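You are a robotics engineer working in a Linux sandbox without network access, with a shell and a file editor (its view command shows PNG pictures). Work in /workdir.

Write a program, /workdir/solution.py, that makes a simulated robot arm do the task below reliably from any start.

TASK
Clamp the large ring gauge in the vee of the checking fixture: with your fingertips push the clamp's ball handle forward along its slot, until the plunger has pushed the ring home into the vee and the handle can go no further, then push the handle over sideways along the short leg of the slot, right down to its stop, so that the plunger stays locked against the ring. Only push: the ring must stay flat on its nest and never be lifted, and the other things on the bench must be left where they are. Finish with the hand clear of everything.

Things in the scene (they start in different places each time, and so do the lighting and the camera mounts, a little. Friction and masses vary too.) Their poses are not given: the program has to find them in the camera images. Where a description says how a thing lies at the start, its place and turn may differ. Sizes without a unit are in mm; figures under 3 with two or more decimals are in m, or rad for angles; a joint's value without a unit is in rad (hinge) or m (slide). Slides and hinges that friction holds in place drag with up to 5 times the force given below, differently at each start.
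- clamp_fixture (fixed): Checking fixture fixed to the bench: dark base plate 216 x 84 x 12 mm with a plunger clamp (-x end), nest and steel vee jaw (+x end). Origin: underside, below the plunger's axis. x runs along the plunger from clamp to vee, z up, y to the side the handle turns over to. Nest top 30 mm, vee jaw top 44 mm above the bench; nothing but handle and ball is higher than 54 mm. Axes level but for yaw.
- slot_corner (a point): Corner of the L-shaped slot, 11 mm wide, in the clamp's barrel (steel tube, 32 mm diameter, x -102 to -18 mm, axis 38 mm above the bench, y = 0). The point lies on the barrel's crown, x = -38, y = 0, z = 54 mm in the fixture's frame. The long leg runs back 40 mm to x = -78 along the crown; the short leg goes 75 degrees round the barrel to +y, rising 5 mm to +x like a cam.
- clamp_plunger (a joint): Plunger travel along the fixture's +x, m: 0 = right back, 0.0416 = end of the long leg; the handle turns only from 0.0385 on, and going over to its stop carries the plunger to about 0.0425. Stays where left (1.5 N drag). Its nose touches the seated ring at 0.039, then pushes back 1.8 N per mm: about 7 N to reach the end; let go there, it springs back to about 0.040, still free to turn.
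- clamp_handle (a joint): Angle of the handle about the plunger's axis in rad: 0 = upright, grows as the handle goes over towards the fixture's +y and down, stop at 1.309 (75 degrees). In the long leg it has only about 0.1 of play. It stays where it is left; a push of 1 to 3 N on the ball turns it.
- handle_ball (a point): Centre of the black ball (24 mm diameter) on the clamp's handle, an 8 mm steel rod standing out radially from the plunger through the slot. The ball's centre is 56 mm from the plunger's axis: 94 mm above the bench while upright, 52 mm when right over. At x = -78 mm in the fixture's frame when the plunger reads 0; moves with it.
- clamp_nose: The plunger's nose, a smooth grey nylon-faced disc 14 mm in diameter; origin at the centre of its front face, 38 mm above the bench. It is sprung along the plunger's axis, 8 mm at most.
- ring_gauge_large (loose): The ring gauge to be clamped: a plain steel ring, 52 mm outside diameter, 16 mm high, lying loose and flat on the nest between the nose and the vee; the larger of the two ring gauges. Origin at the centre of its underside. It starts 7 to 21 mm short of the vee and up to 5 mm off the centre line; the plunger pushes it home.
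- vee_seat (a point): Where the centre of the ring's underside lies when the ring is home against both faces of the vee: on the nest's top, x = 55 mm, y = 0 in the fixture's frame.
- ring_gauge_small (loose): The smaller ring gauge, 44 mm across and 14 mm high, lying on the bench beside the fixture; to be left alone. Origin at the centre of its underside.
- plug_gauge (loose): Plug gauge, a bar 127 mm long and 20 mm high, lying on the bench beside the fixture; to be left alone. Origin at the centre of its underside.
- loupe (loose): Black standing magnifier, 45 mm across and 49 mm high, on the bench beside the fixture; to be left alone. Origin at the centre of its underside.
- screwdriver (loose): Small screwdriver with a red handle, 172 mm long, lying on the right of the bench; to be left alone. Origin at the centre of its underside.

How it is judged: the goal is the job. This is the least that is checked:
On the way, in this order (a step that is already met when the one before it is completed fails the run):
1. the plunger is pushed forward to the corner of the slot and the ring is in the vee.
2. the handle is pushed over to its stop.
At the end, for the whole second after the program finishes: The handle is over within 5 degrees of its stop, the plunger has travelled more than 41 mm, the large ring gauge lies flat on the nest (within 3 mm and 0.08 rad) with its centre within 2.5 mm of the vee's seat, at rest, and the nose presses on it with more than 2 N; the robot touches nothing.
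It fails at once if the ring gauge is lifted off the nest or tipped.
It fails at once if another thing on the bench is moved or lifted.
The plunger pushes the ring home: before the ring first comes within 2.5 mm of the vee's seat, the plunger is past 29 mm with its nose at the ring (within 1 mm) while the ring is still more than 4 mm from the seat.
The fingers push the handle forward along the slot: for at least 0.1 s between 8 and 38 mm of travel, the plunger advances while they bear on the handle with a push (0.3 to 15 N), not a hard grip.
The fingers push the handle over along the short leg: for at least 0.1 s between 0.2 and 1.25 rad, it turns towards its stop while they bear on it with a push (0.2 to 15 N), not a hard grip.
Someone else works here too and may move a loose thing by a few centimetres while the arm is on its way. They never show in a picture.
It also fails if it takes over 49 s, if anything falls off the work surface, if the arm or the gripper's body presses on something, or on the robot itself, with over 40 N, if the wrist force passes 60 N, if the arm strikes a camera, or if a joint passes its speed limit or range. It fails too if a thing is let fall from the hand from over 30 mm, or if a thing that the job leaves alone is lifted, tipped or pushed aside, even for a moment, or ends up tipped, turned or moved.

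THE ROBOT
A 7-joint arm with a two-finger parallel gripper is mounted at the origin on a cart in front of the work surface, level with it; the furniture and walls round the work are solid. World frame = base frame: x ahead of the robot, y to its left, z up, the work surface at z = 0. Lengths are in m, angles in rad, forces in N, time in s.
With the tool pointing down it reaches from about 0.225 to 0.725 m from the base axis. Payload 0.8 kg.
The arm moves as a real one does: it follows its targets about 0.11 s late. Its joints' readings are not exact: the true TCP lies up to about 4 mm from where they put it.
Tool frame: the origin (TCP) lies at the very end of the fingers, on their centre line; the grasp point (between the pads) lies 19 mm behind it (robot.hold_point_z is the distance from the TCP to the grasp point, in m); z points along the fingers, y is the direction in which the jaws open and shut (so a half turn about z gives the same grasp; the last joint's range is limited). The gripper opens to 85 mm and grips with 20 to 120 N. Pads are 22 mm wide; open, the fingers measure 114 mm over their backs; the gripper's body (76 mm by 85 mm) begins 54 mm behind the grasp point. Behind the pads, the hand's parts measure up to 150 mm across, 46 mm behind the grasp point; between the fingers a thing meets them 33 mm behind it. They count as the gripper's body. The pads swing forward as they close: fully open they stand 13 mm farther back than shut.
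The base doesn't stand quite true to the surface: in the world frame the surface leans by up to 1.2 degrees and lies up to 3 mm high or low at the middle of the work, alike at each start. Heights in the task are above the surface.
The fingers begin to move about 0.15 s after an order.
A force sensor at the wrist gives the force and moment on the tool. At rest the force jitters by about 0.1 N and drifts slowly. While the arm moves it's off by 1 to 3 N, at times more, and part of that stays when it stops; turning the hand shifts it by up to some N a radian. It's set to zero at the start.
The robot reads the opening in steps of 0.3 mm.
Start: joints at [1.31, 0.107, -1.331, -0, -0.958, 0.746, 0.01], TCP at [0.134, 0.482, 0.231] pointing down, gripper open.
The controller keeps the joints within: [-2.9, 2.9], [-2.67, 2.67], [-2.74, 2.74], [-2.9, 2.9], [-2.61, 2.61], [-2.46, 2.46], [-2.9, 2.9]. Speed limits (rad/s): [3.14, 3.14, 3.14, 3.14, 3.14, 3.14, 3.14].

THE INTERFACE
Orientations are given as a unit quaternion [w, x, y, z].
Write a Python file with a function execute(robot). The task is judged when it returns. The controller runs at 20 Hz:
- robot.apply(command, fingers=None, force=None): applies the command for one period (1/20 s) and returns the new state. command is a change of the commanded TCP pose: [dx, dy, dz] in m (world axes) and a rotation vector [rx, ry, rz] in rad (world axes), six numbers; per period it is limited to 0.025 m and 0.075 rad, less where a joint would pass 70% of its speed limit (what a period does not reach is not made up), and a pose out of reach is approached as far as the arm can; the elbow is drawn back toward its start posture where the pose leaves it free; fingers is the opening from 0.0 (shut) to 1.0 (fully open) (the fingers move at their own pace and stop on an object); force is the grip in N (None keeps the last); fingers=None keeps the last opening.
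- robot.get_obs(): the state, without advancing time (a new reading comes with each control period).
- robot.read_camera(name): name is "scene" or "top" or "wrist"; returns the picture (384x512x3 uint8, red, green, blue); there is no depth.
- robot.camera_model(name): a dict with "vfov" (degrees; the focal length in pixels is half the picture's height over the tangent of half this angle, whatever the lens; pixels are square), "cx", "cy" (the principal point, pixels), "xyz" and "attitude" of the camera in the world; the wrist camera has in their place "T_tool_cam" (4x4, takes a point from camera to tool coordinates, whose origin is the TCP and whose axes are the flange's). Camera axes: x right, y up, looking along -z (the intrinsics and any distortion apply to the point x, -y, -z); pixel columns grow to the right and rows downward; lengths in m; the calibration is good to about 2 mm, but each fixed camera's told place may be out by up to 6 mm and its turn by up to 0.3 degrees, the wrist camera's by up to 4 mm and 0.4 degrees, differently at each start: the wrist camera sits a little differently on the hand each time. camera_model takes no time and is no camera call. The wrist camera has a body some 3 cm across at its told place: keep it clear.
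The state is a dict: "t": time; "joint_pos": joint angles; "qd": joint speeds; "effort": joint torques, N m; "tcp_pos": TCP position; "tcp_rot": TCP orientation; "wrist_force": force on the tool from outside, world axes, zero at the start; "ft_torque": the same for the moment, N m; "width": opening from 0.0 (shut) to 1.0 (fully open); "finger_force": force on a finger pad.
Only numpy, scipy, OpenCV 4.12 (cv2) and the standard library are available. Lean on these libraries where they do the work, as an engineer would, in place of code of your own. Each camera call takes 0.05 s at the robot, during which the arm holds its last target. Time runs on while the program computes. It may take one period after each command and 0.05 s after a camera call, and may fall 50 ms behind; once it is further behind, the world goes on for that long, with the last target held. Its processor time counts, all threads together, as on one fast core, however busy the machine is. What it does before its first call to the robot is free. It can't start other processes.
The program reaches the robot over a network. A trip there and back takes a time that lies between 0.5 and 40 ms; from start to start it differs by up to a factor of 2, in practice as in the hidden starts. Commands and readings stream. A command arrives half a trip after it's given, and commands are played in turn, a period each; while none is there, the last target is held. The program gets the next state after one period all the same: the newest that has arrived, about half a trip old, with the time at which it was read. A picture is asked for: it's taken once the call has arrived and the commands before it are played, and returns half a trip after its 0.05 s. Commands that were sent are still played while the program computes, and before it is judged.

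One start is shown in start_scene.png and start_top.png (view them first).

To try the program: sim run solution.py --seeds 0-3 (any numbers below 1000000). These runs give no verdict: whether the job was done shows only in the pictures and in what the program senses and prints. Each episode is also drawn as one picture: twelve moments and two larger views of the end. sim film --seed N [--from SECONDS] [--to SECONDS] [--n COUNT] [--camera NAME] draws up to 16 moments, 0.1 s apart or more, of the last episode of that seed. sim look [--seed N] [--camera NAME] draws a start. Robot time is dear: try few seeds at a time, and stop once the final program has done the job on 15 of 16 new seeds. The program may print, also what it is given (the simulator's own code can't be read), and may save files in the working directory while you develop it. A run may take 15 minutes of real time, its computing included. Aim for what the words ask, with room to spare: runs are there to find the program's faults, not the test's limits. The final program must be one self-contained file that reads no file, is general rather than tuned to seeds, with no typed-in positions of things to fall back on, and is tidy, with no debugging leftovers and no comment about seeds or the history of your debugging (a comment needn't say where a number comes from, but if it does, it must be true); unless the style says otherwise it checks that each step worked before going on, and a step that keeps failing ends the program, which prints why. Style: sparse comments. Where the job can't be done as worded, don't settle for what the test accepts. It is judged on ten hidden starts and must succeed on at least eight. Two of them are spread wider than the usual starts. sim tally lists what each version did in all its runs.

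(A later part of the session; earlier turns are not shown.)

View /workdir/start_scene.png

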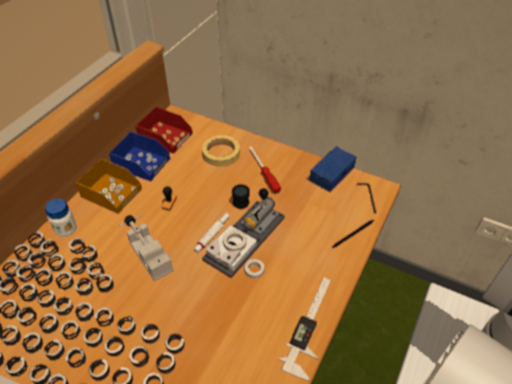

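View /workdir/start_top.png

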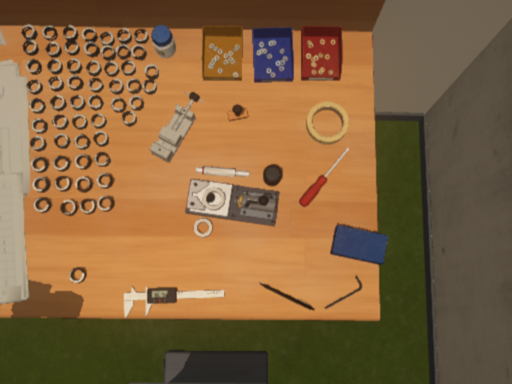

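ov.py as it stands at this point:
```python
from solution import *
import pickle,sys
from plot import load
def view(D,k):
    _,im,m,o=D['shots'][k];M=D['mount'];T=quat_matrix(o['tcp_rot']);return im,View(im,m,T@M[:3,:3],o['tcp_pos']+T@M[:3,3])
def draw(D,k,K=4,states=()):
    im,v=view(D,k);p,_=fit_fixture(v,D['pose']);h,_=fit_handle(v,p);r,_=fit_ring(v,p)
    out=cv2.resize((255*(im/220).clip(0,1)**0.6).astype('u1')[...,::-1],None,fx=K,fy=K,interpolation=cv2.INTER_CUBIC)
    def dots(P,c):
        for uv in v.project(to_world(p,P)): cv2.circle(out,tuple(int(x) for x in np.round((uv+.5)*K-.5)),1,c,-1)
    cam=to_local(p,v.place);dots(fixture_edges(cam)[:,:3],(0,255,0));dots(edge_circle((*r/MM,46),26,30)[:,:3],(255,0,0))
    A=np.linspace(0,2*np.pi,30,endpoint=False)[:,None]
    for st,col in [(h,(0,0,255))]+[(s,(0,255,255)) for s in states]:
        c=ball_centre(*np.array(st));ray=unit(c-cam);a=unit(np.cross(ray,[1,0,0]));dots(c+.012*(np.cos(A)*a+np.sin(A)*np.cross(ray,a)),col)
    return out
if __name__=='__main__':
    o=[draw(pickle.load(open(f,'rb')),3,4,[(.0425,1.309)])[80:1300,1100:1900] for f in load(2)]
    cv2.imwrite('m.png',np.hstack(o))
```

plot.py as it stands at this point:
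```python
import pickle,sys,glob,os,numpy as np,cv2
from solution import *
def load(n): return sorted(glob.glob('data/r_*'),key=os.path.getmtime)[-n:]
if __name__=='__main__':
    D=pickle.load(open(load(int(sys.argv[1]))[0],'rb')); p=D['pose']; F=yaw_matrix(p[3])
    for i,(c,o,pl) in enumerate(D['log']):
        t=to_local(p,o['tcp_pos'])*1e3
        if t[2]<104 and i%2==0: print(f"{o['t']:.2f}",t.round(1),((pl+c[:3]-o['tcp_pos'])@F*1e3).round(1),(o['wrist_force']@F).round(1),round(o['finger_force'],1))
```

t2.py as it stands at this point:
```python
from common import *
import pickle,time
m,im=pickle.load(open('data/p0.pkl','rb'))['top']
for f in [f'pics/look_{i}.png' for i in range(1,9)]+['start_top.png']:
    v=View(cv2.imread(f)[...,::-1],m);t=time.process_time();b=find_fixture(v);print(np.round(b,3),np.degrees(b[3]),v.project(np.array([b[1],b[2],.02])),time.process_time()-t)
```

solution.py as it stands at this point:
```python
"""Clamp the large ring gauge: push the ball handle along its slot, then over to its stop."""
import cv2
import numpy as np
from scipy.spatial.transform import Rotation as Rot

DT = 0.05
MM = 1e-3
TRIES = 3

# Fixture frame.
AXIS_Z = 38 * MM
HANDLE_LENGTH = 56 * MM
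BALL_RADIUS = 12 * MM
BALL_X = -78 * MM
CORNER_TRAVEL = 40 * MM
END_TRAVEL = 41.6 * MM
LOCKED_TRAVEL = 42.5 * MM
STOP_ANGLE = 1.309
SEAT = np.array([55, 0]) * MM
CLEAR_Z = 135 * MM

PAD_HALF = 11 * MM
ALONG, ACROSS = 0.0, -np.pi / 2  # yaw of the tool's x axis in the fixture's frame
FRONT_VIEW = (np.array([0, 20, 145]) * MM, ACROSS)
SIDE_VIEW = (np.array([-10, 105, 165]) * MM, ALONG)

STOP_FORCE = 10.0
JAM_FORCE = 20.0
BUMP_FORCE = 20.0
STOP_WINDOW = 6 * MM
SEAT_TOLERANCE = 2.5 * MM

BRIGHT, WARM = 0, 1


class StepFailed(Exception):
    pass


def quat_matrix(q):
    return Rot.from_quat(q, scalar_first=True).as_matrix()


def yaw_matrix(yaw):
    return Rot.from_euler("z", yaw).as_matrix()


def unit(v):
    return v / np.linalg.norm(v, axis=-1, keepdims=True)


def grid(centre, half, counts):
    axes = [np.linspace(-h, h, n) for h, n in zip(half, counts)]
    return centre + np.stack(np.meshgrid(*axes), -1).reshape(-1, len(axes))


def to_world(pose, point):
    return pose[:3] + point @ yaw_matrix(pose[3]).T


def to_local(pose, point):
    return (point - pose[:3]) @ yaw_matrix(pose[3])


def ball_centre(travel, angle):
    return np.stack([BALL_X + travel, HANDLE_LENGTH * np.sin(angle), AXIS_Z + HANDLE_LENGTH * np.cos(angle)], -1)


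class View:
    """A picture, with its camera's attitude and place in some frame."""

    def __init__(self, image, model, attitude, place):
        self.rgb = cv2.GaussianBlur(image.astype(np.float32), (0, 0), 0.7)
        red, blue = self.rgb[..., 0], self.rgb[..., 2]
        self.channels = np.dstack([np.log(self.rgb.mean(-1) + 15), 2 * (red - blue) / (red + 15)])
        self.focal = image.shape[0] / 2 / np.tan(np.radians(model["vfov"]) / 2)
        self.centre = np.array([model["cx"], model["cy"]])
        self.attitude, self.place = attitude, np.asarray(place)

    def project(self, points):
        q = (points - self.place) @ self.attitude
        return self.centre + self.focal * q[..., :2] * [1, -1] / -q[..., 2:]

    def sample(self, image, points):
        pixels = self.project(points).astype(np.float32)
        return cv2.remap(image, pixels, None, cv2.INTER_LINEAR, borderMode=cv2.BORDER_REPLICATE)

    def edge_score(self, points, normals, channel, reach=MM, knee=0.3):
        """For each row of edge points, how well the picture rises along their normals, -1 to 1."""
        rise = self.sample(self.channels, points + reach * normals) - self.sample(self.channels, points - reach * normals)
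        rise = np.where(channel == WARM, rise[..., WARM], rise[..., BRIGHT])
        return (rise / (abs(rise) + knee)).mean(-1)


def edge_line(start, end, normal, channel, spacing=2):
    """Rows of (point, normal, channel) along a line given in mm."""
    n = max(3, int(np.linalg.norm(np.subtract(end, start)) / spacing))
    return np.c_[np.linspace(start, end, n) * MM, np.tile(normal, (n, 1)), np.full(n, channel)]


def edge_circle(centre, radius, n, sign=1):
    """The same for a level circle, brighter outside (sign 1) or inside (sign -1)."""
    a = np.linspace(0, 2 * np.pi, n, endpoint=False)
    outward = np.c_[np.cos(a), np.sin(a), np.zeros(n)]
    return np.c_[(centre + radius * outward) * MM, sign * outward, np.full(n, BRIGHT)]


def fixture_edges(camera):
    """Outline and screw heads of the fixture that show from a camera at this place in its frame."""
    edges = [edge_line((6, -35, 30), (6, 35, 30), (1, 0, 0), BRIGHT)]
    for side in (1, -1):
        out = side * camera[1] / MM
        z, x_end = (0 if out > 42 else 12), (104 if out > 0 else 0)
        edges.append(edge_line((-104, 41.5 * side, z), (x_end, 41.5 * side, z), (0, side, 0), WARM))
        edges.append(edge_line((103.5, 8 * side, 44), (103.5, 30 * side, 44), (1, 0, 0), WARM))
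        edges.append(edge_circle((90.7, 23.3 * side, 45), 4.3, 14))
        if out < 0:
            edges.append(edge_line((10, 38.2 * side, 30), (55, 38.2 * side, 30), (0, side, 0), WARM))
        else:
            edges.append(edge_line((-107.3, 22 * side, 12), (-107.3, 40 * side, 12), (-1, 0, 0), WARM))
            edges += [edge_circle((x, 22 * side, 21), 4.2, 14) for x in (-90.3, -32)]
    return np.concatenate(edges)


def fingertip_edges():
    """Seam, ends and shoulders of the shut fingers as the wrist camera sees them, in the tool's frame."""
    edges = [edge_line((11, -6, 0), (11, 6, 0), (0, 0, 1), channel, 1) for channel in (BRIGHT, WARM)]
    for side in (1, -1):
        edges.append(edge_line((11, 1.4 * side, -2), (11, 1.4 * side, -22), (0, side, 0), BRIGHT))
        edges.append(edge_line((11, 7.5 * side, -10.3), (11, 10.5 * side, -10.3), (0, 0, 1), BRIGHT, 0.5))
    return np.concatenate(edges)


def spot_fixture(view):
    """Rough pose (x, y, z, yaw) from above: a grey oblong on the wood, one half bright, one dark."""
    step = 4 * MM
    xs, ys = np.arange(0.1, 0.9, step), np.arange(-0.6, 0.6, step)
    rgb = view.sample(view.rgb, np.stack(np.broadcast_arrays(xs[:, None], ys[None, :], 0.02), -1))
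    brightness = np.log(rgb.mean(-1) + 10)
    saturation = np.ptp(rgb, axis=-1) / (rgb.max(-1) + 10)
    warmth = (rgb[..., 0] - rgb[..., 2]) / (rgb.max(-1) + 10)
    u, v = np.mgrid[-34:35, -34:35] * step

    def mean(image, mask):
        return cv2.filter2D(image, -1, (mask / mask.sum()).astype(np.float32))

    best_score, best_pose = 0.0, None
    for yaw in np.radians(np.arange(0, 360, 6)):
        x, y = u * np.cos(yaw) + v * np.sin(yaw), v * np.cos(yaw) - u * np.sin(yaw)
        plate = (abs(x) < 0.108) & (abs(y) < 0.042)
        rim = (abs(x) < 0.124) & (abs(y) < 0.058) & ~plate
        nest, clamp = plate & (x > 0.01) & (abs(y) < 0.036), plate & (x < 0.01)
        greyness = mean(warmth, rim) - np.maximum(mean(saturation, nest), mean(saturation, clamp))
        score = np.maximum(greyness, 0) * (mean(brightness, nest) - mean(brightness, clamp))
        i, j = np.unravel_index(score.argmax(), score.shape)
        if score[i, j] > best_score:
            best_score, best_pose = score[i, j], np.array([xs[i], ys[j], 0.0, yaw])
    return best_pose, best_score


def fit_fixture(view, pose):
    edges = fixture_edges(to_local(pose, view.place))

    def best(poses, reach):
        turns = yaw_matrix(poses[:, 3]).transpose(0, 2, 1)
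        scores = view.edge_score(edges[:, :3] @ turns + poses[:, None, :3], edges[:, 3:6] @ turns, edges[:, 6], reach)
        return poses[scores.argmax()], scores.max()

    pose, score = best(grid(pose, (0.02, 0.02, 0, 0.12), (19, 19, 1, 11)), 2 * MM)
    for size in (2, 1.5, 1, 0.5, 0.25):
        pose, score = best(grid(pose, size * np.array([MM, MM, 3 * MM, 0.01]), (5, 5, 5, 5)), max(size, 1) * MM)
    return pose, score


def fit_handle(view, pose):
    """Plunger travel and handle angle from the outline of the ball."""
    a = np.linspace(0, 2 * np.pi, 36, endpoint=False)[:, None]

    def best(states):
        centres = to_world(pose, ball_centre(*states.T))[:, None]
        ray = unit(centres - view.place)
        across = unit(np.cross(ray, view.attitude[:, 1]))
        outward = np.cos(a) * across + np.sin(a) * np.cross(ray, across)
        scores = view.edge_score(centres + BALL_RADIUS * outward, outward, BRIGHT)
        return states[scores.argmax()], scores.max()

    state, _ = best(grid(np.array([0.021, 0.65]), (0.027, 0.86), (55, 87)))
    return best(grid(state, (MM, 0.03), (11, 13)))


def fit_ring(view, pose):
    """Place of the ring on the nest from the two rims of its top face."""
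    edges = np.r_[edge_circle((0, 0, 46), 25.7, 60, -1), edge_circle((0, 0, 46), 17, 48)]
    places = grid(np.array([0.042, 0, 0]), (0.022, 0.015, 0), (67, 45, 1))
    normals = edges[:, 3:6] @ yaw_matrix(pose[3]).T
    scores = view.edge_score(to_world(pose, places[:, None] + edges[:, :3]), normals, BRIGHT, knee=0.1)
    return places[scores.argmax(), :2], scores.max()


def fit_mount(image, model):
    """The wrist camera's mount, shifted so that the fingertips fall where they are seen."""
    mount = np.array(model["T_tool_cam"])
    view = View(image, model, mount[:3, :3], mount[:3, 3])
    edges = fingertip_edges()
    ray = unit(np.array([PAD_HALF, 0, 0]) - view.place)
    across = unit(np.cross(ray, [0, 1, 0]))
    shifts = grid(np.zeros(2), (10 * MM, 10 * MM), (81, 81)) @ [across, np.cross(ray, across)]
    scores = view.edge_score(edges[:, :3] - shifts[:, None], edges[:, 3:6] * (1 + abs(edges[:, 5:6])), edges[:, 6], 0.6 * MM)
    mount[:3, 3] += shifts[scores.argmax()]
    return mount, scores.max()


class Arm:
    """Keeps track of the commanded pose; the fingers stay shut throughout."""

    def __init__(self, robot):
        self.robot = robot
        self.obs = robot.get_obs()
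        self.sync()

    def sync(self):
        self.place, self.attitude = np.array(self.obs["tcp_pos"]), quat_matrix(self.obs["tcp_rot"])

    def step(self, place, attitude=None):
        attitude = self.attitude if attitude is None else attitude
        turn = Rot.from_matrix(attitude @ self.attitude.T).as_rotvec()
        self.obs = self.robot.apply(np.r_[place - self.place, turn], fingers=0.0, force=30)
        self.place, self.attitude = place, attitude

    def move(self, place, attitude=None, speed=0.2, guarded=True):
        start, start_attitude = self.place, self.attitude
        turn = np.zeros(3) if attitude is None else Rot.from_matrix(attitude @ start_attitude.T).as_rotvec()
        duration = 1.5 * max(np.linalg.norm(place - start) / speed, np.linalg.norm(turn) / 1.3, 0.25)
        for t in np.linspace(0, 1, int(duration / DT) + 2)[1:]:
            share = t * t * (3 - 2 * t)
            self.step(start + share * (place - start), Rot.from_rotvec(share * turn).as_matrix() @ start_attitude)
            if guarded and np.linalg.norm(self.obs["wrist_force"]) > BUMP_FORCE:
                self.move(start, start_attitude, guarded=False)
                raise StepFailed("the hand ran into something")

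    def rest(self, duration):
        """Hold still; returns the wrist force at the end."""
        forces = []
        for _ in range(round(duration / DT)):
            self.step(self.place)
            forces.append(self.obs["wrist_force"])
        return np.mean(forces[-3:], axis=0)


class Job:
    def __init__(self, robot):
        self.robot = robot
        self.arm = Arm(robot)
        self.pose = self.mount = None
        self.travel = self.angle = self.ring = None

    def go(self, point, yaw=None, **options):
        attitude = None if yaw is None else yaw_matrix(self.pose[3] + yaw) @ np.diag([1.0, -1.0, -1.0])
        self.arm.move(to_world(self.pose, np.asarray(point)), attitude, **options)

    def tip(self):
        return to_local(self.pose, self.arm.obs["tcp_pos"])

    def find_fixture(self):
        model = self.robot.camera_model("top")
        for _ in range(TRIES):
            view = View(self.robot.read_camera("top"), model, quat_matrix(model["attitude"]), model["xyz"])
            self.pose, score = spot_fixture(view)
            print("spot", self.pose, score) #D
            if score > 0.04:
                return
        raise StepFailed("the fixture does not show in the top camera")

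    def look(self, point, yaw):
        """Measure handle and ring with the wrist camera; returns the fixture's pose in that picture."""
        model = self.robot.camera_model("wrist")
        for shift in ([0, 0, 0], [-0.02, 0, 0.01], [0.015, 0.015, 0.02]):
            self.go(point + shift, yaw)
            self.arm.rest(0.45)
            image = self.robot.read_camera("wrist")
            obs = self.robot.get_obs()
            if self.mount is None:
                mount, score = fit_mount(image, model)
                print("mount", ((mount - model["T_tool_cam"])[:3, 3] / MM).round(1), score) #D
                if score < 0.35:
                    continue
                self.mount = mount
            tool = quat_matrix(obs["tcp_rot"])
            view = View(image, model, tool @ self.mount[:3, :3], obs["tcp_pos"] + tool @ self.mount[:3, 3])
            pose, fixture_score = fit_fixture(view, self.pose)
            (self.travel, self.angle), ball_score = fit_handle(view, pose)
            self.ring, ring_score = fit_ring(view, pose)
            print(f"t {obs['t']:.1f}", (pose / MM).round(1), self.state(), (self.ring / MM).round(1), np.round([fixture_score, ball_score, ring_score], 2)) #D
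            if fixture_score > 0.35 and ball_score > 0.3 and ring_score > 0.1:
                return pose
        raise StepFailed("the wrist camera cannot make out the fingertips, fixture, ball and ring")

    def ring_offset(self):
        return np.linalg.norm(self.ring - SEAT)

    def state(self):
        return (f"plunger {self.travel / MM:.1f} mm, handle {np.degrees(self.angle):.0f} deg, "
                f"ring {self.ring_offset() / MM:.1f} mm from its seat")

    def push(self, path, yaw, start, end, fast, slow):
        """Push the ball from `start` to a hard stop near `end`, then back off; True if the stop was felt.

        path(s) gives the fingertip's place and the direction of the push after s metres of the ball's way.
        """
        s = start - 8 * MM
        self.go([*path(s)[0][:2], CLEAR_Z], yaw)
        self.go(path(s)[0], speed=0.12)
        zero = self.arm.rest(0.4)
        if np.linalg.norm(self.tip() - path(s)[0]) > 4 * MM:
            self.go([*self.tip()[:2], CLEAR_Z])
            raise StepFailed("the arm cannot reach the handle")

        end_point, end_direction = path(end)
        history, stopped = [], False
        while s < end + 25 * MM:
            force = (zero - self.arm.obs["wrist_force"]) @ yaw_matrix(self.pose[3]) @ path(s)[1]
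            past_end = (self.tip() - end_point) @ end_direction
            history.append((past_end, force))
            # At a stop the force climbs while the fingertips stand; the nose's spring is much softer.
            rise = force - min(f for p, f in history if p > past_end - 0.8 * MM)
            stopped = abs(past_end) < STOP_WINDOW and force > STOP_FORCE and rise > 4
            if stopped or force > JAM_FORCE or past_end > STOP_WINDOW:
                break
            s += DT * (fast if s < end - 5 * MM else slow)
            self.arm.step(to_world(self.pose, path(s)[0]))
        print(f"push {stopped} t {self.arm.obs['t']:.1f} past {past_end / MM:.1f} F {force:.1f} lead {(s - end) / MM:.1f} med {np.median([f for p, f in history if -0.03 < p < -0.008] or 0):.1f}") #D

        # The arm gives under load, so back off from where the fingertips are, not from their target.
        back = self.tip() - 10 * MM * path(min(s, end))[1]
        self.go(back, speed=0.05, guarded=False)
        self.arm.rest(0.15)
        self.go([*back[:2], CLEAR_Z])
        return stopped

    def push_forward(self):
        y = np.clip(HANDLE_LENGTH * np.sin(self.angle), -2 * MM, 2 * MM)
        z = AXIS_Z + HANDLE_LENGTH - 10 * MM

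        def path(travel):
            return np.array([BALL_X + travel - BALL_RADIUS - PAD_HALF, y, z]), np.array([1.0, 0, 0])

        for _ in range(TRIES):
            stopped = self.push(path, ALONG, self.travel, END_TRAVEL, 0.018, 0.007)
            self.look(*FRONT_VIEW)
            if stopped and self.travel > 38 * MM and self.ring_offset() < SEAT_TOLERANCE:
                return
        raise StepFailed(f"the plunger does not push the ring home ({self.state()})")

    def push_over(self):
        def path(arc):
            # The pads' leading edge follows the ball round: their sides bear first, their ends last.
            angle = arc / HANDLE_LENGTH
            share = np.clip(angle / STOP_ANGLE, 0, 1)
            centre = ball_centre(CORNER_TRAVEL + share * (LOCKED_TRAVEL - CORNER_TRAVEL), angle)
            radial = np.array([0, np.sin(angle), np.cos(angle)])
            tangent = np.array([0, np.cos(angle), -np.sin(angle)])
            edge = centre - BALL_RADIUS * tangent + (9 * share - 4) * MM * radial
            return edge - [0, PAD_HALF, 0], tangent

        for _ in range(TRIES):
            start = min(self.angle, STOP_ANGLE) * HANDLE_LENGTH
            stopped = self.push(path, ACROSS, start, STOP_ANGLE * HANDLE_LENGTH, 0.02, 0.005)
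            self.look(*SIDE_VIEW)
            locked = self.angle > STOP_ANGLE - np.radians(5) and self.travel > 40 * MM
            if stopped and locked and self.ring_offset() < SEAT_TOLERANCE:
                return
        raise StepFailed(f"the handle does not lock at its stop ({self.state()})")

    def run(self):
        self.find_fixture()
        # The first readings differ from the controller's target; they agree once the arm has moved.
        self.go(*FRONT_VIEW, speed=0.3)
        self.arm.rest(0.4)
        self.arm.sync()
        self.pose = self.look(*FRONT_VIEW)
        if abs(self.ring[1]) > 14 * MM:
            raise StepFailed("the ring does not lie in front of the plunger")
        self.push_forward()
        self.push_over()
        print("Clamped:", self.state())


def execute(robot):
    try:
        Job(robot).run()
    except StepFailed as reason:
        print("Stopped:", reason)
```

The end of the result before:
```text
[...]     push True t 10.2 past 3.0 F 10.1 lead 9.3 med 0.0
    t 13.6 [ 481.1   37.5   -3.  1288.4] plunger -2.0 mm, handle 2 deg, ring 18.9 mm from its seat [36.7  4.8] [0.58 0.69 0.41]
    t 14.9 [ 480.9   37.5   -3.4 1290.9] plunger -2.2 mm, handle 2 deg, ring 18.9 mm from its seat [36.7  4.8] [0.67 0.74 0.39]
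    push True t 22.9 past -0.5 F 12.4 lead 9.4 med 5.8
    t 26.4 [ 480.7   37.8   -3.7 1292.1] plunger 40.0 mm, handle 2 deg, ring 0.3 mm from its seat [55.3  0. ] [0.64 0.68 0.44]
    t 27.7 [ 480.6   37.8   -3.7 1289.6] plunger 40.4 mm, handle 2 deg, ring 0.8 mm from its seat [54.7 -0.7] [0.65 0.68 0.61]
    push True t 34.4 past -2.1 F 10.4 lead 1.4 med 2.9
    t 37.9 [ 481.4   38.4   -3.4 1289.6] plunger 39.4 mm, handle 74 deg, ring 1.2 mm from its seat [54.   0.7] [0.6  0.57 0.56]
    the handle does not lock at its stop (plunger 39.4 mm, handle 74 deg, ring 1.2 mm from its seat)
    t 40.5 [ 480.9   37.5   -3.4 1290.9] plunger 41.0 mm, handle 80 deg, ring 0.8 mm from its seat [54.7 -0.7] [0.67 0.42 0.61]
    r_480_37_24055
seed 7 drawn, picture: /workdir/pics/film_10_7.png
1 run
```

```bash
cd /workdir; cat > cal2.py <<'E'
import solution as S
from ov import *
import glob,os,sys
from multiprocessing import Pool
def mk(s,dx,dz,fz):
    X=lambda x:55+dx+(x-55)/s
    def fixture_edges(camera):
        edges=[edge_line((X(6),-35,30),(X(6),35,30),(1,0,0),BRIGHT)]
        for side in (1,-1):
            out=side*camera[1]/MM; z,x_end=(0 if out>42 else 12),(104 if out>0 else 0); k=side/s
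            edges.append(edge_line((-104,41.5*k,z),(x_end,41.5*k,z),(0,side,0),WARM))
            if camera[0]<.05: edges.append(edge_line((X(103.5),8*side,44),(X(103.5),30*side,44),(1,0,0),WARM))
            edges.append(edge_circle((X(90.9),23.3*k,45+dz),4.3,14))
            if out<0: edges.append(edge_line((10,38.2*k,30),(55,38.2*k,30),(0,side,0),WARM))
            else:
                edges.append(edge_line((X(-107.3),22*side,12),(X(-107.3),40*side,12),(-1,0,0),WARM))
                edges+=[edge_circle((X(x),22*k,fz),4.2,14) for x in (-90.3,-32)]
        return np.concatenate(edges)
    return fixture_edges
def job(a):
    f,par=a
    if par: S.fixture_edges=mk(*par)
    D=pickle.load(open(f,'rb'));out=[]
    for k in range(1,len(D['shots'])):
        im,v=view(D,k);p,fs=S.fit_fixture(v,D['pose']);h,hs=S.fit_handle(v,p);r,rs=S.fit_ring(v,p);c=to_local(p,v.place)
        kind='side' if c[1]>.05 else 'front' if c[0]>0 else 'abeam'
        st='end' if h[1]>.5 else 'mid' if h[0]>.03 else 'zero' if '480_37' in f else 'start'
        out.append((kind+' '+st,h[0]*1e3,np.degrees(h[1]),*(r*1e3),*(to_local(D['pose'],p[:3])*1e3),fs,hs,rs))
    return out
if __name__=='__main__':
  cv2.setNumThreads(1);np.set_printoptions(suppress=True,linewidth=200)
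  with Pool(4) as P:
    for par in eval(sys.argv[1]):
        R=sum(P.map(job,[(f,par) for f in glob.glob('data/r_*')]),[]);print(par)
        for k in sorted({r[0] for r in R}):
            a=np.array([r[1:] for r in R if r[0]==k]);print(f'  {k:12}',len(a),a.mean(0).round(2),a.std(0)[:4].round(1))
E
OMP_NUM_THREADS=1 python3 cal2.py "[(1.012,0.5,0,21),(1.012,0.7,0,24),(1.008,1.2,0,21)]"
```

```text
(1.012, 0.5, 0, 21)
  abeam end    7 [42.4  77.88 54.67 -0.58 -1.81 -1.31  3.7   0.63  0.48  0.62] [0.3 9.8 0.  0.2]
  abeam mid    3 [41.87  2.39 54.67 -0.45 -1.69 -0.88  3.13  0.62  0.7   0.63] [0.2 0.4 0.  0.3]
  abeam zero   2 [ 0.1   1.86 37.33  4.77 -2.05 -1.18  3.94  0.62  0.7   0.41] [0.1 0.1 0.  0. ]
  front end    2 [41.3  78.92 55.33  0.   -1.18 -0.9   3.19  0.64  0.63  0.52] [0.1 0.4 0.  0. ]
  front mid    7 [41.34  2.46 55.05 -0.1  -1.05 -0.73  3.11  0.62  0.68  0.48] [0.2 0.5 0.5 0.2]
  front start  6 [ 6.07  2.67 40.78  1.25 -1.1  -0.71  3.06  0.65  0.7   0.36] [2.1 0.8 4.2 2.4]
  front zero   1 [-0.2   2.01 37.33  4.09 -1.1  -0.71  3.38  0.69  0.74  0.36] [0. 0. 0. 0.]
  side end     13 [42.15 73.12 54.97  0.1  -1.2   0.68  2.71  0.57  0.56  0.56] [0.4 0.7 0.3 0.4]
(1.012, 0.7, 0, 24)
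  abeam end    7 [42.63 77.39 54.86 -0.58 -2.   -1.32  3.59  0.63  0.49  0.62] [0.3 9.5 0.3 0.2]
  abeam mid    3 [41.87  2.58 54.67 -0.68 -1.77 -0.93  3.    0.62  0.7   0.63] [0.2 0.5 0.  0. ]
  abeam zero   2 [ 0.2   2.01 37.67  4.77 -2.19 -1.15  3.75  0.62  0.7   0.4 ] [0.  0.  0.3 0. ]
  front end    2 [41.5  78.35 55.33 -0.34 -1.3  -0.86  3.    0.64  0.63  0.52] [0.3 0.1 0.  0.3]
  front mid    7 [41.37  2.58 55.24 -0.19 -1.12 -0.71  2.89  0.62  0.68  0.48] [0.3 0.5 0.4 0.3]
  front start  6 [ 6.1   2.77 41.11  1.25 -1.24 -0.67  2.75  0.65  0.71  0.36] [2.  0.8 4.5 2.6]
  front zero   1 [-0.4   2.29 37.33  4.09 -1.1  -0.71  3.    0.68  0.74  0.36] [0. 0. 0. 0.]
  side end     13 [41.91 73.21 55.23  0.21 -1.3   0.54  2.19  0.56  0.56  0.56] [0.4 0.7 0.2 0.3]
(1.008, 1.2, 0, 21)
  abeam end    7 [42.83 76.98 55.52 -0.68 -2.22 -1.11  2.73  0.63  0.49  0.63] [0.3 9.1 0.3 0. ]
  abeam mid    3 [42.13  2.58 55.33 -0.68 -2.01 -0.63  2.13  0.62  0.7   0.63] [0.2 0.5 0.  0. ]
  abeam zero   2 [ 0.2   2.01 38.    4.77 -2.25 -0.91  3.    0.62  0.71  0.41] [0. 0. 0. 0.]
  front end    2 [41.9  77.78 56.   -0.68 -1.72 -0.66  2.25  0.64  0.63  0.52] [0.1 0.7 0.  0. ]
  front mid    7 [41.63  2.62 55.9  -0.19 -1.59 -0.5   2.2   0.62  0.68  0.48] [0.3 0.5 0.4 0.3]
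  front start  6 [ 6.1   2.77 41.56  0.91 -1.61 -0.44  1.94  0.65  0.71  0.37] [2.1 0.8 4.3 2.4]
  front zero   1 [-0.2   2.29 38.    3.41 -1.66 -0.48  2.25  0.69  0.75  0.36] [0. 0. 0. 0.]
  side end     13 [42.17 73.6  55.74  0.26 -1.96  0.21  1.59  0.57  0.56  0.56] [0.4 0.6 0.3 0.3]
```

```bash
cd /workdir; python3 - <<'E'
s=open('solution.py').read()
i=s.index('def fixture_edges');j=s.index('def fingertip_edges')
s=s[:i]+'''def fixture_edges(camera):
    """Outline and screw heads of the fixture that show from a camera at this place in its frame."""
    edges = [edge_line((7.1, -35, 30), (7.1, 35, 30), (1, 0, 0), BRIGHT)]
    for side in (1, -1):
        out = side * camera[1] / MM
        z, x_end = (0 if out > 42 else 12), (104 if out > 0 else 0)
        edges.append(edge_line((-102, 41 * side, z), (x_end, 41 * side, z), (0, side, 0), WARM))
        edges.append(edge_circle((91, 23 * side, 45), 4.3, 14))
        if camera[0] < 50 * MM:
            edges.append(edge_line((103.4, 8 * side, 44), (103.4, 30 * side, 44), (1, 0, 0), WARM))
        if out < 0:
            edges.append(edge_line((10, 37.7 * side, 30), (55, 37.7 * side, 30), (0, side, 0), WARM))
        else:
            edges.append(edge_line((-104.9, 22 * side, 12), (-104.9, 40 * side, 12), (-1, 0, 0), WARM))
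            edges += [edge_circle((x, 21.7 * side, 21), 4.2, 14) for x in (-88.1, -30.5)]
    return np.concatenate(edges)


'''+s[j:]
s=s.replace("edge_circle((0, 0, 46), 25.7, 60, -1), edge_circle((0, 0, 46), 17, 48)","edge_circle((0, 0, 46), 25.8, 60, -1), edge_circle((0, 0, 46), 17.5, 48)")
s=s.replace("(0.022, 0.015, 0), (67, 45, 1)","(0.024, 0.021, 0), (81, 71, 1)")
s=s.replace("STOP_WINDOW = 6 * MM","STOP_WINDOW = 7 * MM")
s=s.replace("self.travel > 40 * MM","self.travel > 41 * MM").replace("self.travel > 38 * MM","self.travel > 38.5 * MM")
s=s.replace("TRIES = 3\n","TRIES = 3\nLATEST_PUSH = 37.0  # a push begun later could not be checked within the time allowed\n")
s=s.replace('''        s = start - 8 * MM
''','''        if self.arm.obs["t"] > LATEST_PUSH:
            raise StepFailed(f"no time left for another push ({self.state()})")
        s = start - 8 * MM
''')
s=s.replace('''    scores = view.edge_score(edges[:, :3] - shifts[:, None], edges[:, 3:6] * (1 + abs(edges[:, 5:6])), edges[:, 6], 0.6 * MM)
''','''    normals = edges[:, 3:6] * [1, 1, 2]  # the fingers' length is foreshortened to about half
    scores = view.edge_score(edges[:, :3] - shifts[:, None], normals, edges[:, 6], 0.6 * MM)
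''')
open('solution.py','w').write(s)
E
cat > t7.py <<'E'
from ov import *
import glob
from multiprocessing import Pool
def job(a):
    f,seed=a;rng=np.random.default_rng(seed);D=pickle.load(open(f,'rb'));out=[]
    for k in (1,2,len(D['shots'])-1):
        n,im,m,o=D['shots'][k];_,v=view(D,k);p0,_=fit_fixture(v,D['pose']);h0,_=fit_handle(v,p0);r0,_=fit_ring(v,p0)
        g=rng.choice([.45,.6,1.5,1.8]);x=im*g*rng.uniform(.85,1.15,3)+rng.uniform(0,20)
        x=(x+rng.normal(0,4,im.shape)).clip(0,255).astype('u1')
        v=View(x,m,v.attitude,v.place);p,fs=fit_fixture(v,p0+rng.uniform(-1,1,4)*[.014,.014,.009,.08]);h,hs=fit_handle(v,p);r,rs=fit_ring(v,p)
        M,ms=fit_mount(x,m)
        out.append([g,np.abs(p-p0)[:3].max()*1e3,abs(h-h0)[0]*1e3,np.degrees(abs(h-h0)[1])*(h0[1]<.5 or v.place[2]>.29),np.abs(r-r0).max()*1e3,np.abs(M-D['mount']).max()*1e3*(k==1),fs,hs,rs,ms])
    return out
if __name__=='__main__':
    cv2.setNumThreads(1);np.set_printoptions(suppress=True,linewidth=200,precision=2)
    with Pool(4) as P: R=np.array(sum(P.map(job,[(f,i*100+j) for j,f in enumerate(glob.glob('data/r_*')) for i in range(6)]),[]))
    for g in np.unique(R[:,0]): a=R[R[:,0]==g];print(g,len(a),'max err',a[:,1:6].max(0),'min score',a[:,6:].min(0))
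E
OMP_NUM_THREADS=1 python3 t7.py
for s in $(seq 100 139); do sim look --seed $s --camera top; done > looks.txt; tail -1 looks.txt
cat > t8.py <<'E'
from solution import *
import pickle
m=pickle.load(open('data/p0.pkl','rb'))['top'][0];T=[]
for l in open('looks.txt'):
    im=cv2.imread(l.split()[-1]);v=View(im[...,::-1],m,quat_matrix(m['attitude']),m['xyz']);p,s=spot_fixture(v)
    c=v.project(to_world(p,np.array([[-.115,-.05,.02],[.115,-.05,.02],[.115,.05,.02],[-.115,.05,.02]]))).astype('i4')
    im2=im.copy();cv2.fillPoly(im2,[c],[int(x) for x in np.median(im[150:300,150:350].reshape(-1,3),0)]);_,s2=spot_fixture(View(im2[...,::-1],m,v.attitude,v.place))
    print(p.round(2),round(np.degrees(p[3])),round(float(s),2),round(float(s2),2))
    cv2.polylines(im,[c],True,(0,255,0));T.append(im[130:330,130:330])
cv2.imwrite('m.png',np.vstack([np.hstack(T[i:i+8]) for i in range(0,40,8)]))
E
python3 t8.py
```

View /workdir/m.png

```text
0.45 24 max err [1.18 1.   1.72 0.6  0.  ] min score [0.44 0.3  0.3  0.34]
0.6 28 max err [0.8  1.   1.72 0.6  0.  ] min score [0.45 0.32 0.22 0.33]
1.5 34 max err [0.61 0.6  1.15 0.6  0.  ] min score [0.55 0.4  0.25 0.37]
1.8 40 max err [0.95 0.4  0.29 1.8  0.22] min score [0.48 0.4  0.3  0.39]
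picture: /workdir/pics/look_50.png
[0.5  0.07 0.   1.15] 66 0.19 0.06
[ 0.65 -0.08  0.    1.68] 96 0.29 0.05
[0.53 0.   0.   1.36] 78 0.26 0.03
[ 0.63 -0.12  0.    1.88] 108 0.24 0.03
[0.6  0.03 0.   1.05] 60 0.25 0.07
[0.54 0.07 0.   1.57] 90 0.3 0.03
[ 0.48 -0.1   0.    1.57] 90 0.19 0.04
[ 0.57 -0.1   0.    1.68] 96 0.29 0.04
[ 0.55 -0.06  0.    1.26] 72 0.31 0.08
[0.53 0.04 0.   1.36] 78 0.34 0.03
[ 0.55 -0.03  0.    1.47] 84 0.28 0.05
[0.51 0.01 0.   1.68] 96 0.23 0.05
[0.53 0.05 0.   1.05] 60 0.34 0.04
[ 0.6  -0.04  0.    1.57] 90 0.22 0.08
[ 0.62 -0.12  0.    1.68] 96 0.23 0.04
[0.54 0.06 0.   1.78] 102 0.18 0.03
[0.51 0.03 0.   1.99] 114 0.2 0.03
[ 0.64 -0.11  0.    1.36] 78 0.25 0.04
[ 0.54 -0.02  0.    1.26] 72 0.29 0.03
[0.54 0.05 0.   1.36] 78 0.29 0.04
[ 0.62 -0.12  0.    1.68] 96 0.26 0.04
[ 0.49 -0.01  0.    1.78] 102 0.22 0.04
[ 0.54 -0.09  0.    1.36] 78 0.23 0.04
[0.51 0.   0.   1.26] 72 0.34 0.11
[0.56 0.02 0.   1.68] 96 0.31 0.05
[ 0.55 -0.11  0.    1.26] 72 0.2 0.08
[0.54 0.04 0.   1.99] 114 0.33 0.03
[ 0.54 -0.12  0.    1.99] 114 0.25 0.03
[ 0.5  -0.02  0.    1.47] 84 0.29 0.05
[ 0.62 -0.1   0.    1.99] 114 0.28 0.04
[ 0.5  -0.13  0.    1.47] 84 0.26 0.03
[ 0.65 -0.08  0.    1.15] 66 0.37 0.11
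[0.56 0.05 0.   1.88] 108 0.27 0.07
[ 0.54 -0.06  0.    1.68] 96 0.2 0.03
[ 0.5  -0.    0.    1.68] 96 0.32 0.04
[0.55 0.03 0.   1.99] 114 0.21 0.12
[ 0.59 -0.06  0.    1.36] 78 0.19 0.06
[0.56 0.06 0.   1.68] 96 0.34 0.03
[ 0.58 -0.01  0.    1.99] 114 0.18 0.03
[ 0.56 -0.1   0.    1.05] 60 0.26 0.03
```

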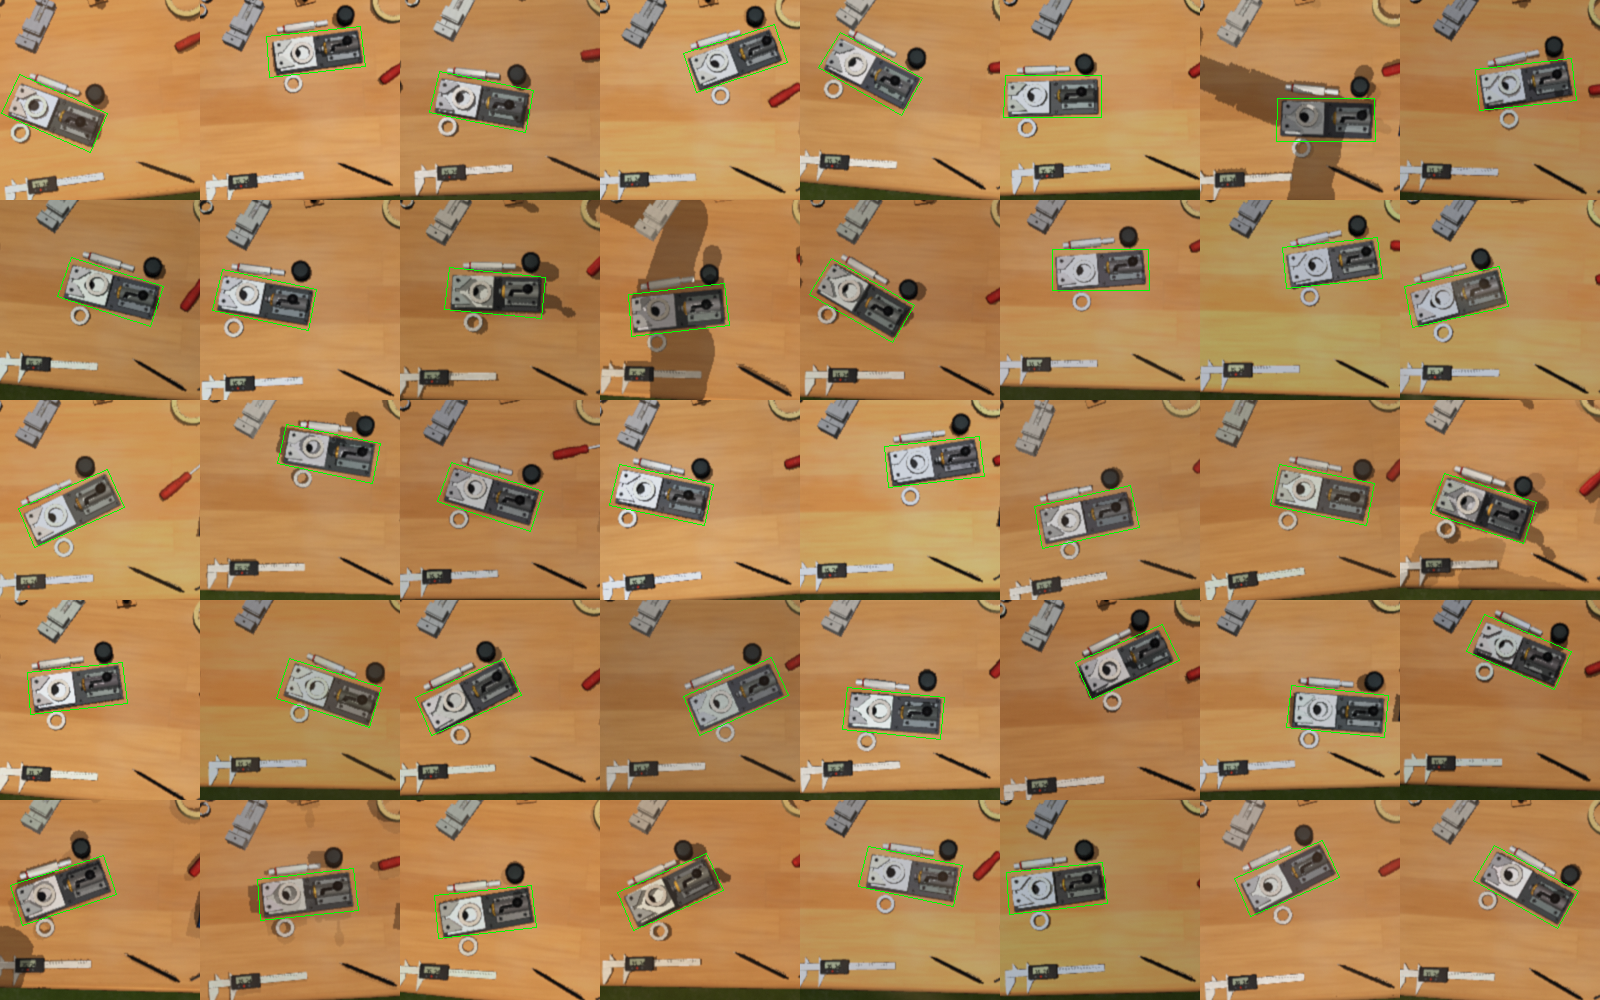

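```bash
cd /workdir; sed -i 's/if score > 0.04:/if score > 0.08:/; s/if score < 0.35:/if score < 0.3:/; s/ball_score > 0.3 /ball_score > 0.25 /' solution.py; cat solution.py wrap.py > dev.py; sim run dev.py --seeds 106,111,131,127; python3 plot.py 2 | awk 'NR%2==0'
```

```text
seed 106: ran (29.42 s, 2.35 s of it while the program computed)
  peaks (forces smoothed over 0.04 s; joint_speed as a share of its limit): {'wrist_N': 11.78, 'joint_speed': 0.45}
  printed:
    spot [ 0.484      -0.14        0.          1.57079633] 0.19370902
    mount [ 1.9 -2.2  1.1] 0.56618065
    t 5.8 [ 4.938e+02 -1.387e+02 -4.000e-01  1.524e+03] plunger 0.4 mm, handle 0 deg, ring 9.5 mm from its seat [46.2 -3.6] [0.61 0.68 0.35]
    push True t 13.2 past 0.4 F 11.2 lead 6.3 med 4.6
    t 16.6 [ 4.938e+02 -1.385e+02 -7.000e-01  1.524e+03] plunger 41.2 mm, handle 0 deg, ring 0.4 mm from its seat [54.6  0. ] [0.57 0.56 0.46]
    push True t 24.3 past 2.2 F 10.6 lead 4.4 med 3.6
    t 27.7 [ 4.9050e+02 -1.3870e+02 -7.0000e-01  1.5228e+03] plunger 42.4 mm, handle 73 deg, ring 0.4 mm from its seat [54.6  0. ] [0.54 0.46 0.62]
    Clamped: plunger 42.4 mm, handle 73 deg, ring 0.4 mm from its seat
    r_493_-138_24511
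seed 111: ran (29.06 s, 2.27 s of it while the program computed)
  peaks (forces smoothed over 0.04 s; joint_speed as a share of its limit): {'wrist_N': 13.32, 'joint_speed': 0.45}
  printed:
    spot [0.5        0.004      0.         1.67551608] 0.21035264
    mount [ 2.6 -2.2  1.5] 0.5097965
    t 5.2 [ 506.3    8.2   -1.9 1724.8] plunger 8.6 mm, handle 5 deg, ring 12.2 mm from its seat [43.2 -3. ] [0.6  0.65 0.25]
    push True t 13.1 past 1.1 F 12.6 lead 11.5 med 5.3
    t 16.7 [ 506.2    8.3   -2.2 1726. ] plunger 41.6 mm, handle 5 deg, ring 0.2 mm from its seat [55.2  0. ] [0.57 0.65 0.43]
    push True t 23.9 past 1.2 F 10.5 lead 3.7 med 1.1
    t 27.4 [ 504.2    8.8   -2.2 1722.3] plunger 41.8 mm, handle 73 deg, ring 1.2 mm from its seat [54.  -0.6] [0.52 0.51 0.49]
    Clamped: plunger 41.8 mm, handle 73 deg, ring 1.2 mm from its seat
    r_506_8_24511
seed 131: ran (30.51 s, 2.54 s of it while the program computed)
  peaks (forces smoothed over 0.04 s; joint_speed as a share of its limit): {'wrist_N': 14.42, 'joint_speed': 0.45}
  printed:
    spot [ 0.62       -0.088       0.          1.15191731] 0.3714963
    mount [-0.2  0.  -0.1] 0.5145481
    t 5.8 [ 626.   -91.1   -3.8 1212.4] plunger 7.6 mm, handle 2 deg, ring 21.3 mm from its seat [34.2  4.8] [0.64 0.69 0.62]
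    push True t 14.0 past 0.9 F 14.2 lead 13.7 med 7.3
    t 17.7 [ 625.9  -90.8   -3.8 1213.7] plunger 41.6 mm, handle 2 deg, ring 0.4 mm from its seat [54.6  0. ] [0.62 0.66 0.68]
    push True t 25.1 past 0.5 F 10.1 lead 3.7 med 2.3
    t 28.6 [ 625.2  -89.5   -4.1 1213.7] plunger 41.2 mm, handle 74 deg, ring 0.7 mm from its seat [54.6  0.6] [0.55 0.5  0.63]
    Clamped: plunger 41.2 mm, handle 74 deg, ring 0.7 mm from its seat
    r_626_-91_24513
seed 127: ran (27.92 s, 1.9 s of it while the program computed)
  peaks (forces smoothed over 0.04 s; joint_speed as a share of its limit): {'wrist_N': 10.72, 'joint_speed': 0.44}
  printed:
    spot [ 0.52       -0.124       0.          1.98967535] 0.24570404
    mount [ 2.  -0.2  1. ] 0.67706776
    t 5.6 [ 522.  -128.9   -4.5 1970.7] plunger 8.4 mm, handle 3 deg, ring 17.8 mm from its seat [37.2  0.6] [0.65 0.75 0.29]
    push True t 12.5 past 0.5 F 10.3 lead 6.9 med 3.6
    t 15.9 [ 522.1 -128.9   -4.1 1973.2] plunger 40.8 mm, handle 3 deg, ring 0.4 mm from its seat [54.6  0. ] [0.62 0.71 0.38]
    push True t 22.9 past -1.6 F 10.6 lead 1.5 med 2.0
    t 26.3 [ 521.1 -131.    -5.6 1969.4] plunger 42.6 mm, handle 72 deg, ring 0.4 mm from its seat [54.6  0. ] [0.59 0.6  0.51]
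    Clamped: plunger 42.6 mm, handle 72 deg, ring 0.4 mm from its seat
    r_521_-128_24512
seed 106 drawn, picture: /workdir/pics/film_14_106.png
seed 111 drawn, picture: /workdir/pics/film_14_111.png
seed 127 drawn, picture: /workdir/pics/film_14_127.png
seed 131 drawn, picture: /workdir/pics/film_14_131.png
4 run
8.40 [-100.6    2.5   91.6] [-0.  -0.5 -6.8] [-1.3 -0.3 -1.3] 0.0
8.60 [-100.5    2.5   83.4] [-0.1 -0.5  0.6] [-0.2  0.5 -0.3] 0.0
8.80 [-100.9    2.2   83.4] [ 0.3 -0.2  0.6] [-0.3  0.6 -0.4] 0.0
9.00 [-101.1    2.    83.4] [3.2 0.  0.6] [-0.6  0.  -0.1] 0.0
9.20 [-97.5   2.3  83.6] [ 3.2 -0.3  0.4] [0.1 0.8 0.4] 0.0
9.40 [-93.4   2.2  83.9] [ 2.7 -0.2  0.1] [-0.1  0.4  0.1] 0.0
9.60 [-91.9   2.   84.1] [ 4.8 -0.  -0.1] [-4.1  0.3 -1.4] 1.6
9.80 [-87.5   2.1  84.1] [ 4.  -0.1 -0.1] [-3.8  0.2 -1.7] 1.6
10.00 [-83.2   2.1  84.1] [ 3.3 -0.1 -0.1] [-3.7  0.1 -2.2] 1.7
10.20 [-79.1   2.1  84.1] [ 2.8 -0.1 -0.1] [-2.9  0.8 -2. ] 1.6
10.40 [-75.6   2.2  84.1] [ 2.9 -0.2 -0.1] [-3.7  0.6 -0.9] 1.8
10.60 [-71.7   2.2  84.1] [ 2.6 -0.2 -0.1] [-4.   1.3 -0.9] 1.8
10.80 [-68.1   2.2  84.1] [ 2.6 -0.2 -0.1] [-3.8  0.8 -0.2] 1.8
11.00 [-64.4   2.2  84.1] [ 1.4 -0.2 -0.1] [-3.5  0.7 -0.3] 1.7
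11.20 [-62.9   2.2  84. ] [ 1.3 -0.2 -0. ] [-3.6  1.1  0.4] 1.7
11.40 [-61.7   2.2  84.1] [ 1.5 -0.2 -0.1] [-4.1  1.2  0.6] 1.8
11.60 [-60.7   2.2  84.1] [ 1.9 -0.2 -0.1] [-4.7  1.5  0.6] 2.2
11.80 [-60.    2.1  84.1] [ 2.6 -0.1 -0.1] [-5.7  1.8  0.4] 2.7
12.00 [-59.4   1.8  84.2] [ 3.4  0.2 -0.2] [-7.   1.9 -0.3] 3.2
12.20 [-59.1   1.5  84.3] [ 4.5  0.5 -0.3] [-8.5  1.9 -0.6] 3.9
12.40 [-58.9   1.3  84.4] [ 5.7  0.7 -0.4] [-10.    2.2  -1.6] 4.7
12.60 [-58.8   1.3  84.5] [ 4.6  0.7 -0.4] [-11.    2.2  -2.1] 5.3
12.80 [-59.2   1.4  84.2] [-4.   0.1  0. ] [-6.2  0.7 -0.7] 2.9
13.00 [-61.4   1.5  82.9] [-7.5 -0.2  1.5] [-0.6  0.9 -0.1] 0.0
13.20 [-66.6   0.7  83.8] [-2.3  0.6  2.8] [0.4 0.3 0.1] 0.0
13.40 [-66.5   3.   94.2] [-2.3 -1.7 24.8] [ 0.   0.6 -2.7] 0.0
17.60 [-37.8 -27.3  89.7] [-0.2 -0.8 -1.1] [-0.2 -0.8 -1.1] 0.0
17.80 [-38.7 -28.4  88.9] [ 0.7  0.4 -0.3] [-0.5 -0.4  0.2] 0.0
18.00 [-38.7 -28.3  88.8] [0.7 1.2 0.1] [-0.6 -0.2  0.5] 0.0
18.20 [-38.5 -25.6  88.3] [0.5 2.2 1.6] [-0.4 -0.9 -0.3] 0.0
18.40 [-38.5 -22.   90.2] [0.6 2.3 0.9] [ 0.1 -0.7 -0.2] 0.0
18.60 [-38.5 -19.4  91.3] [0.8 3.6 0.7] [-0.3 -2.4 -1.2] 0.7
18.80 [-38.4 -14.9  92.3] [0.8 3.  0.4] [-0.8 -1.6 -2.1] 0.8
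19.00 [-38.3 -10.5  93. ] [0.8 2.7 0.2] [-0.9 -2.2 -1.8] 0.9
19.20 [-38.1  -6.3  93.3] [ 0.7  2.6 -0.1] [-0.7 -2.7 -1. ] 0.8
19.40 [-37.9  -2.1  93.3] [ 0.7  2.6 -0.3] [-0.9 -2.7 -0.9] 0.8
19.60 [-37.7   2.   93. ] [ 0.6  2.5 -0.5] [-0.8 -2.3 -1.1] 0.8
19.80 [-37.4   6.3  92.3] [ 0.5  2.4 -0.6] [-0.5 -2.7 -0.2] 0.8
20.00 [-37.3  10.4  91.2] [ 0.5  2.4 -0.7] [-0.7 -2.2 -0.4] 0.7
20.20 [-37.1  14.4  90. ] [ 0.5  2.3 -0.9] [-0.5 -2.2 -0.9] 0.7
20.40 [-37.   18.3  88.4] [ 0.5  2.3 -1.1] [-1.  -2.2 -0.2] 0.7
20.60 [-36.9  22.   86.5] [ 0.5  2.5 -1.3] [-0.2 -2.3 -0.3] 0.7
20.80 [-36.7  25.6  84.3] [ 0.5  2.6 -1.5] [-0.9 -2.7 -0.3] 0.9
21.00 [-36.5  29.1  81.9] [ 0.4  2.5 -1.7] [ 0.8 -3.6 -0.2] 0.9
21.20 [-36.3  32.9  79.1] [ 0.3  2.1 -1.8] [ 0.1 -3.2 -0.4] 1.2
21.40 [-36.1  36.5  76. ] [ 0.3  1.6 -1.8] [-0.6 -3.5  0.9] 1.1
21.60 [-35.9  40.1  72.7] [ 0.2  0.9 -1.9] [-0.6 -2.3  1. ] 1.0
21.80 [-35.8  42.7  69.5] [ 0.1 -0.5 -0.3] [-0.7 -2.4  1.5] 1.2
22.00 [-35.8  43.   68.9] [ 0.2 -0.1 -0.7] [ 0.1 -2.2  1. ] 0.5
22.20 [-35.8  44.   67.7] [ 0.2 -0.4 -0.4] [ 0.1 -1.2  2.4] 1.4
22.40 [-35.9  44.   67.4] [ 0.4  0.2 -1. ] [ 0.6 -1.2  4.3] 2.3
22.60 [-36.   44.1  67.1] [ 0.5  0.7 -1.7] [ 1.5 -1.5  6. ] 3.0
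22.80 [-36.   44.2  66.9] [ 0.5  1.1 -2.5] [ 2.1 -1.7  8.1] 4.2
23.00 [-36.1  44.2  66.8] [ 0.5  0.7 -0.9] [ 2.5 -1.7 10.1] 5.2
23.20 [-36.   44.2  67.8] [ 0.1 -2.   6.7] [ 0.7 -2.4  0.9] 0.6
23.40 [-37.   42.9  74.7] [ 0.9 -1.3  1.8] [-0.3 -0.7 -0.4] 0.0
23.60 [-35.7  43.6  76.5] [-0.4 -2.  15.1] [ 0.2 -1.  -1.7] 0.0
```

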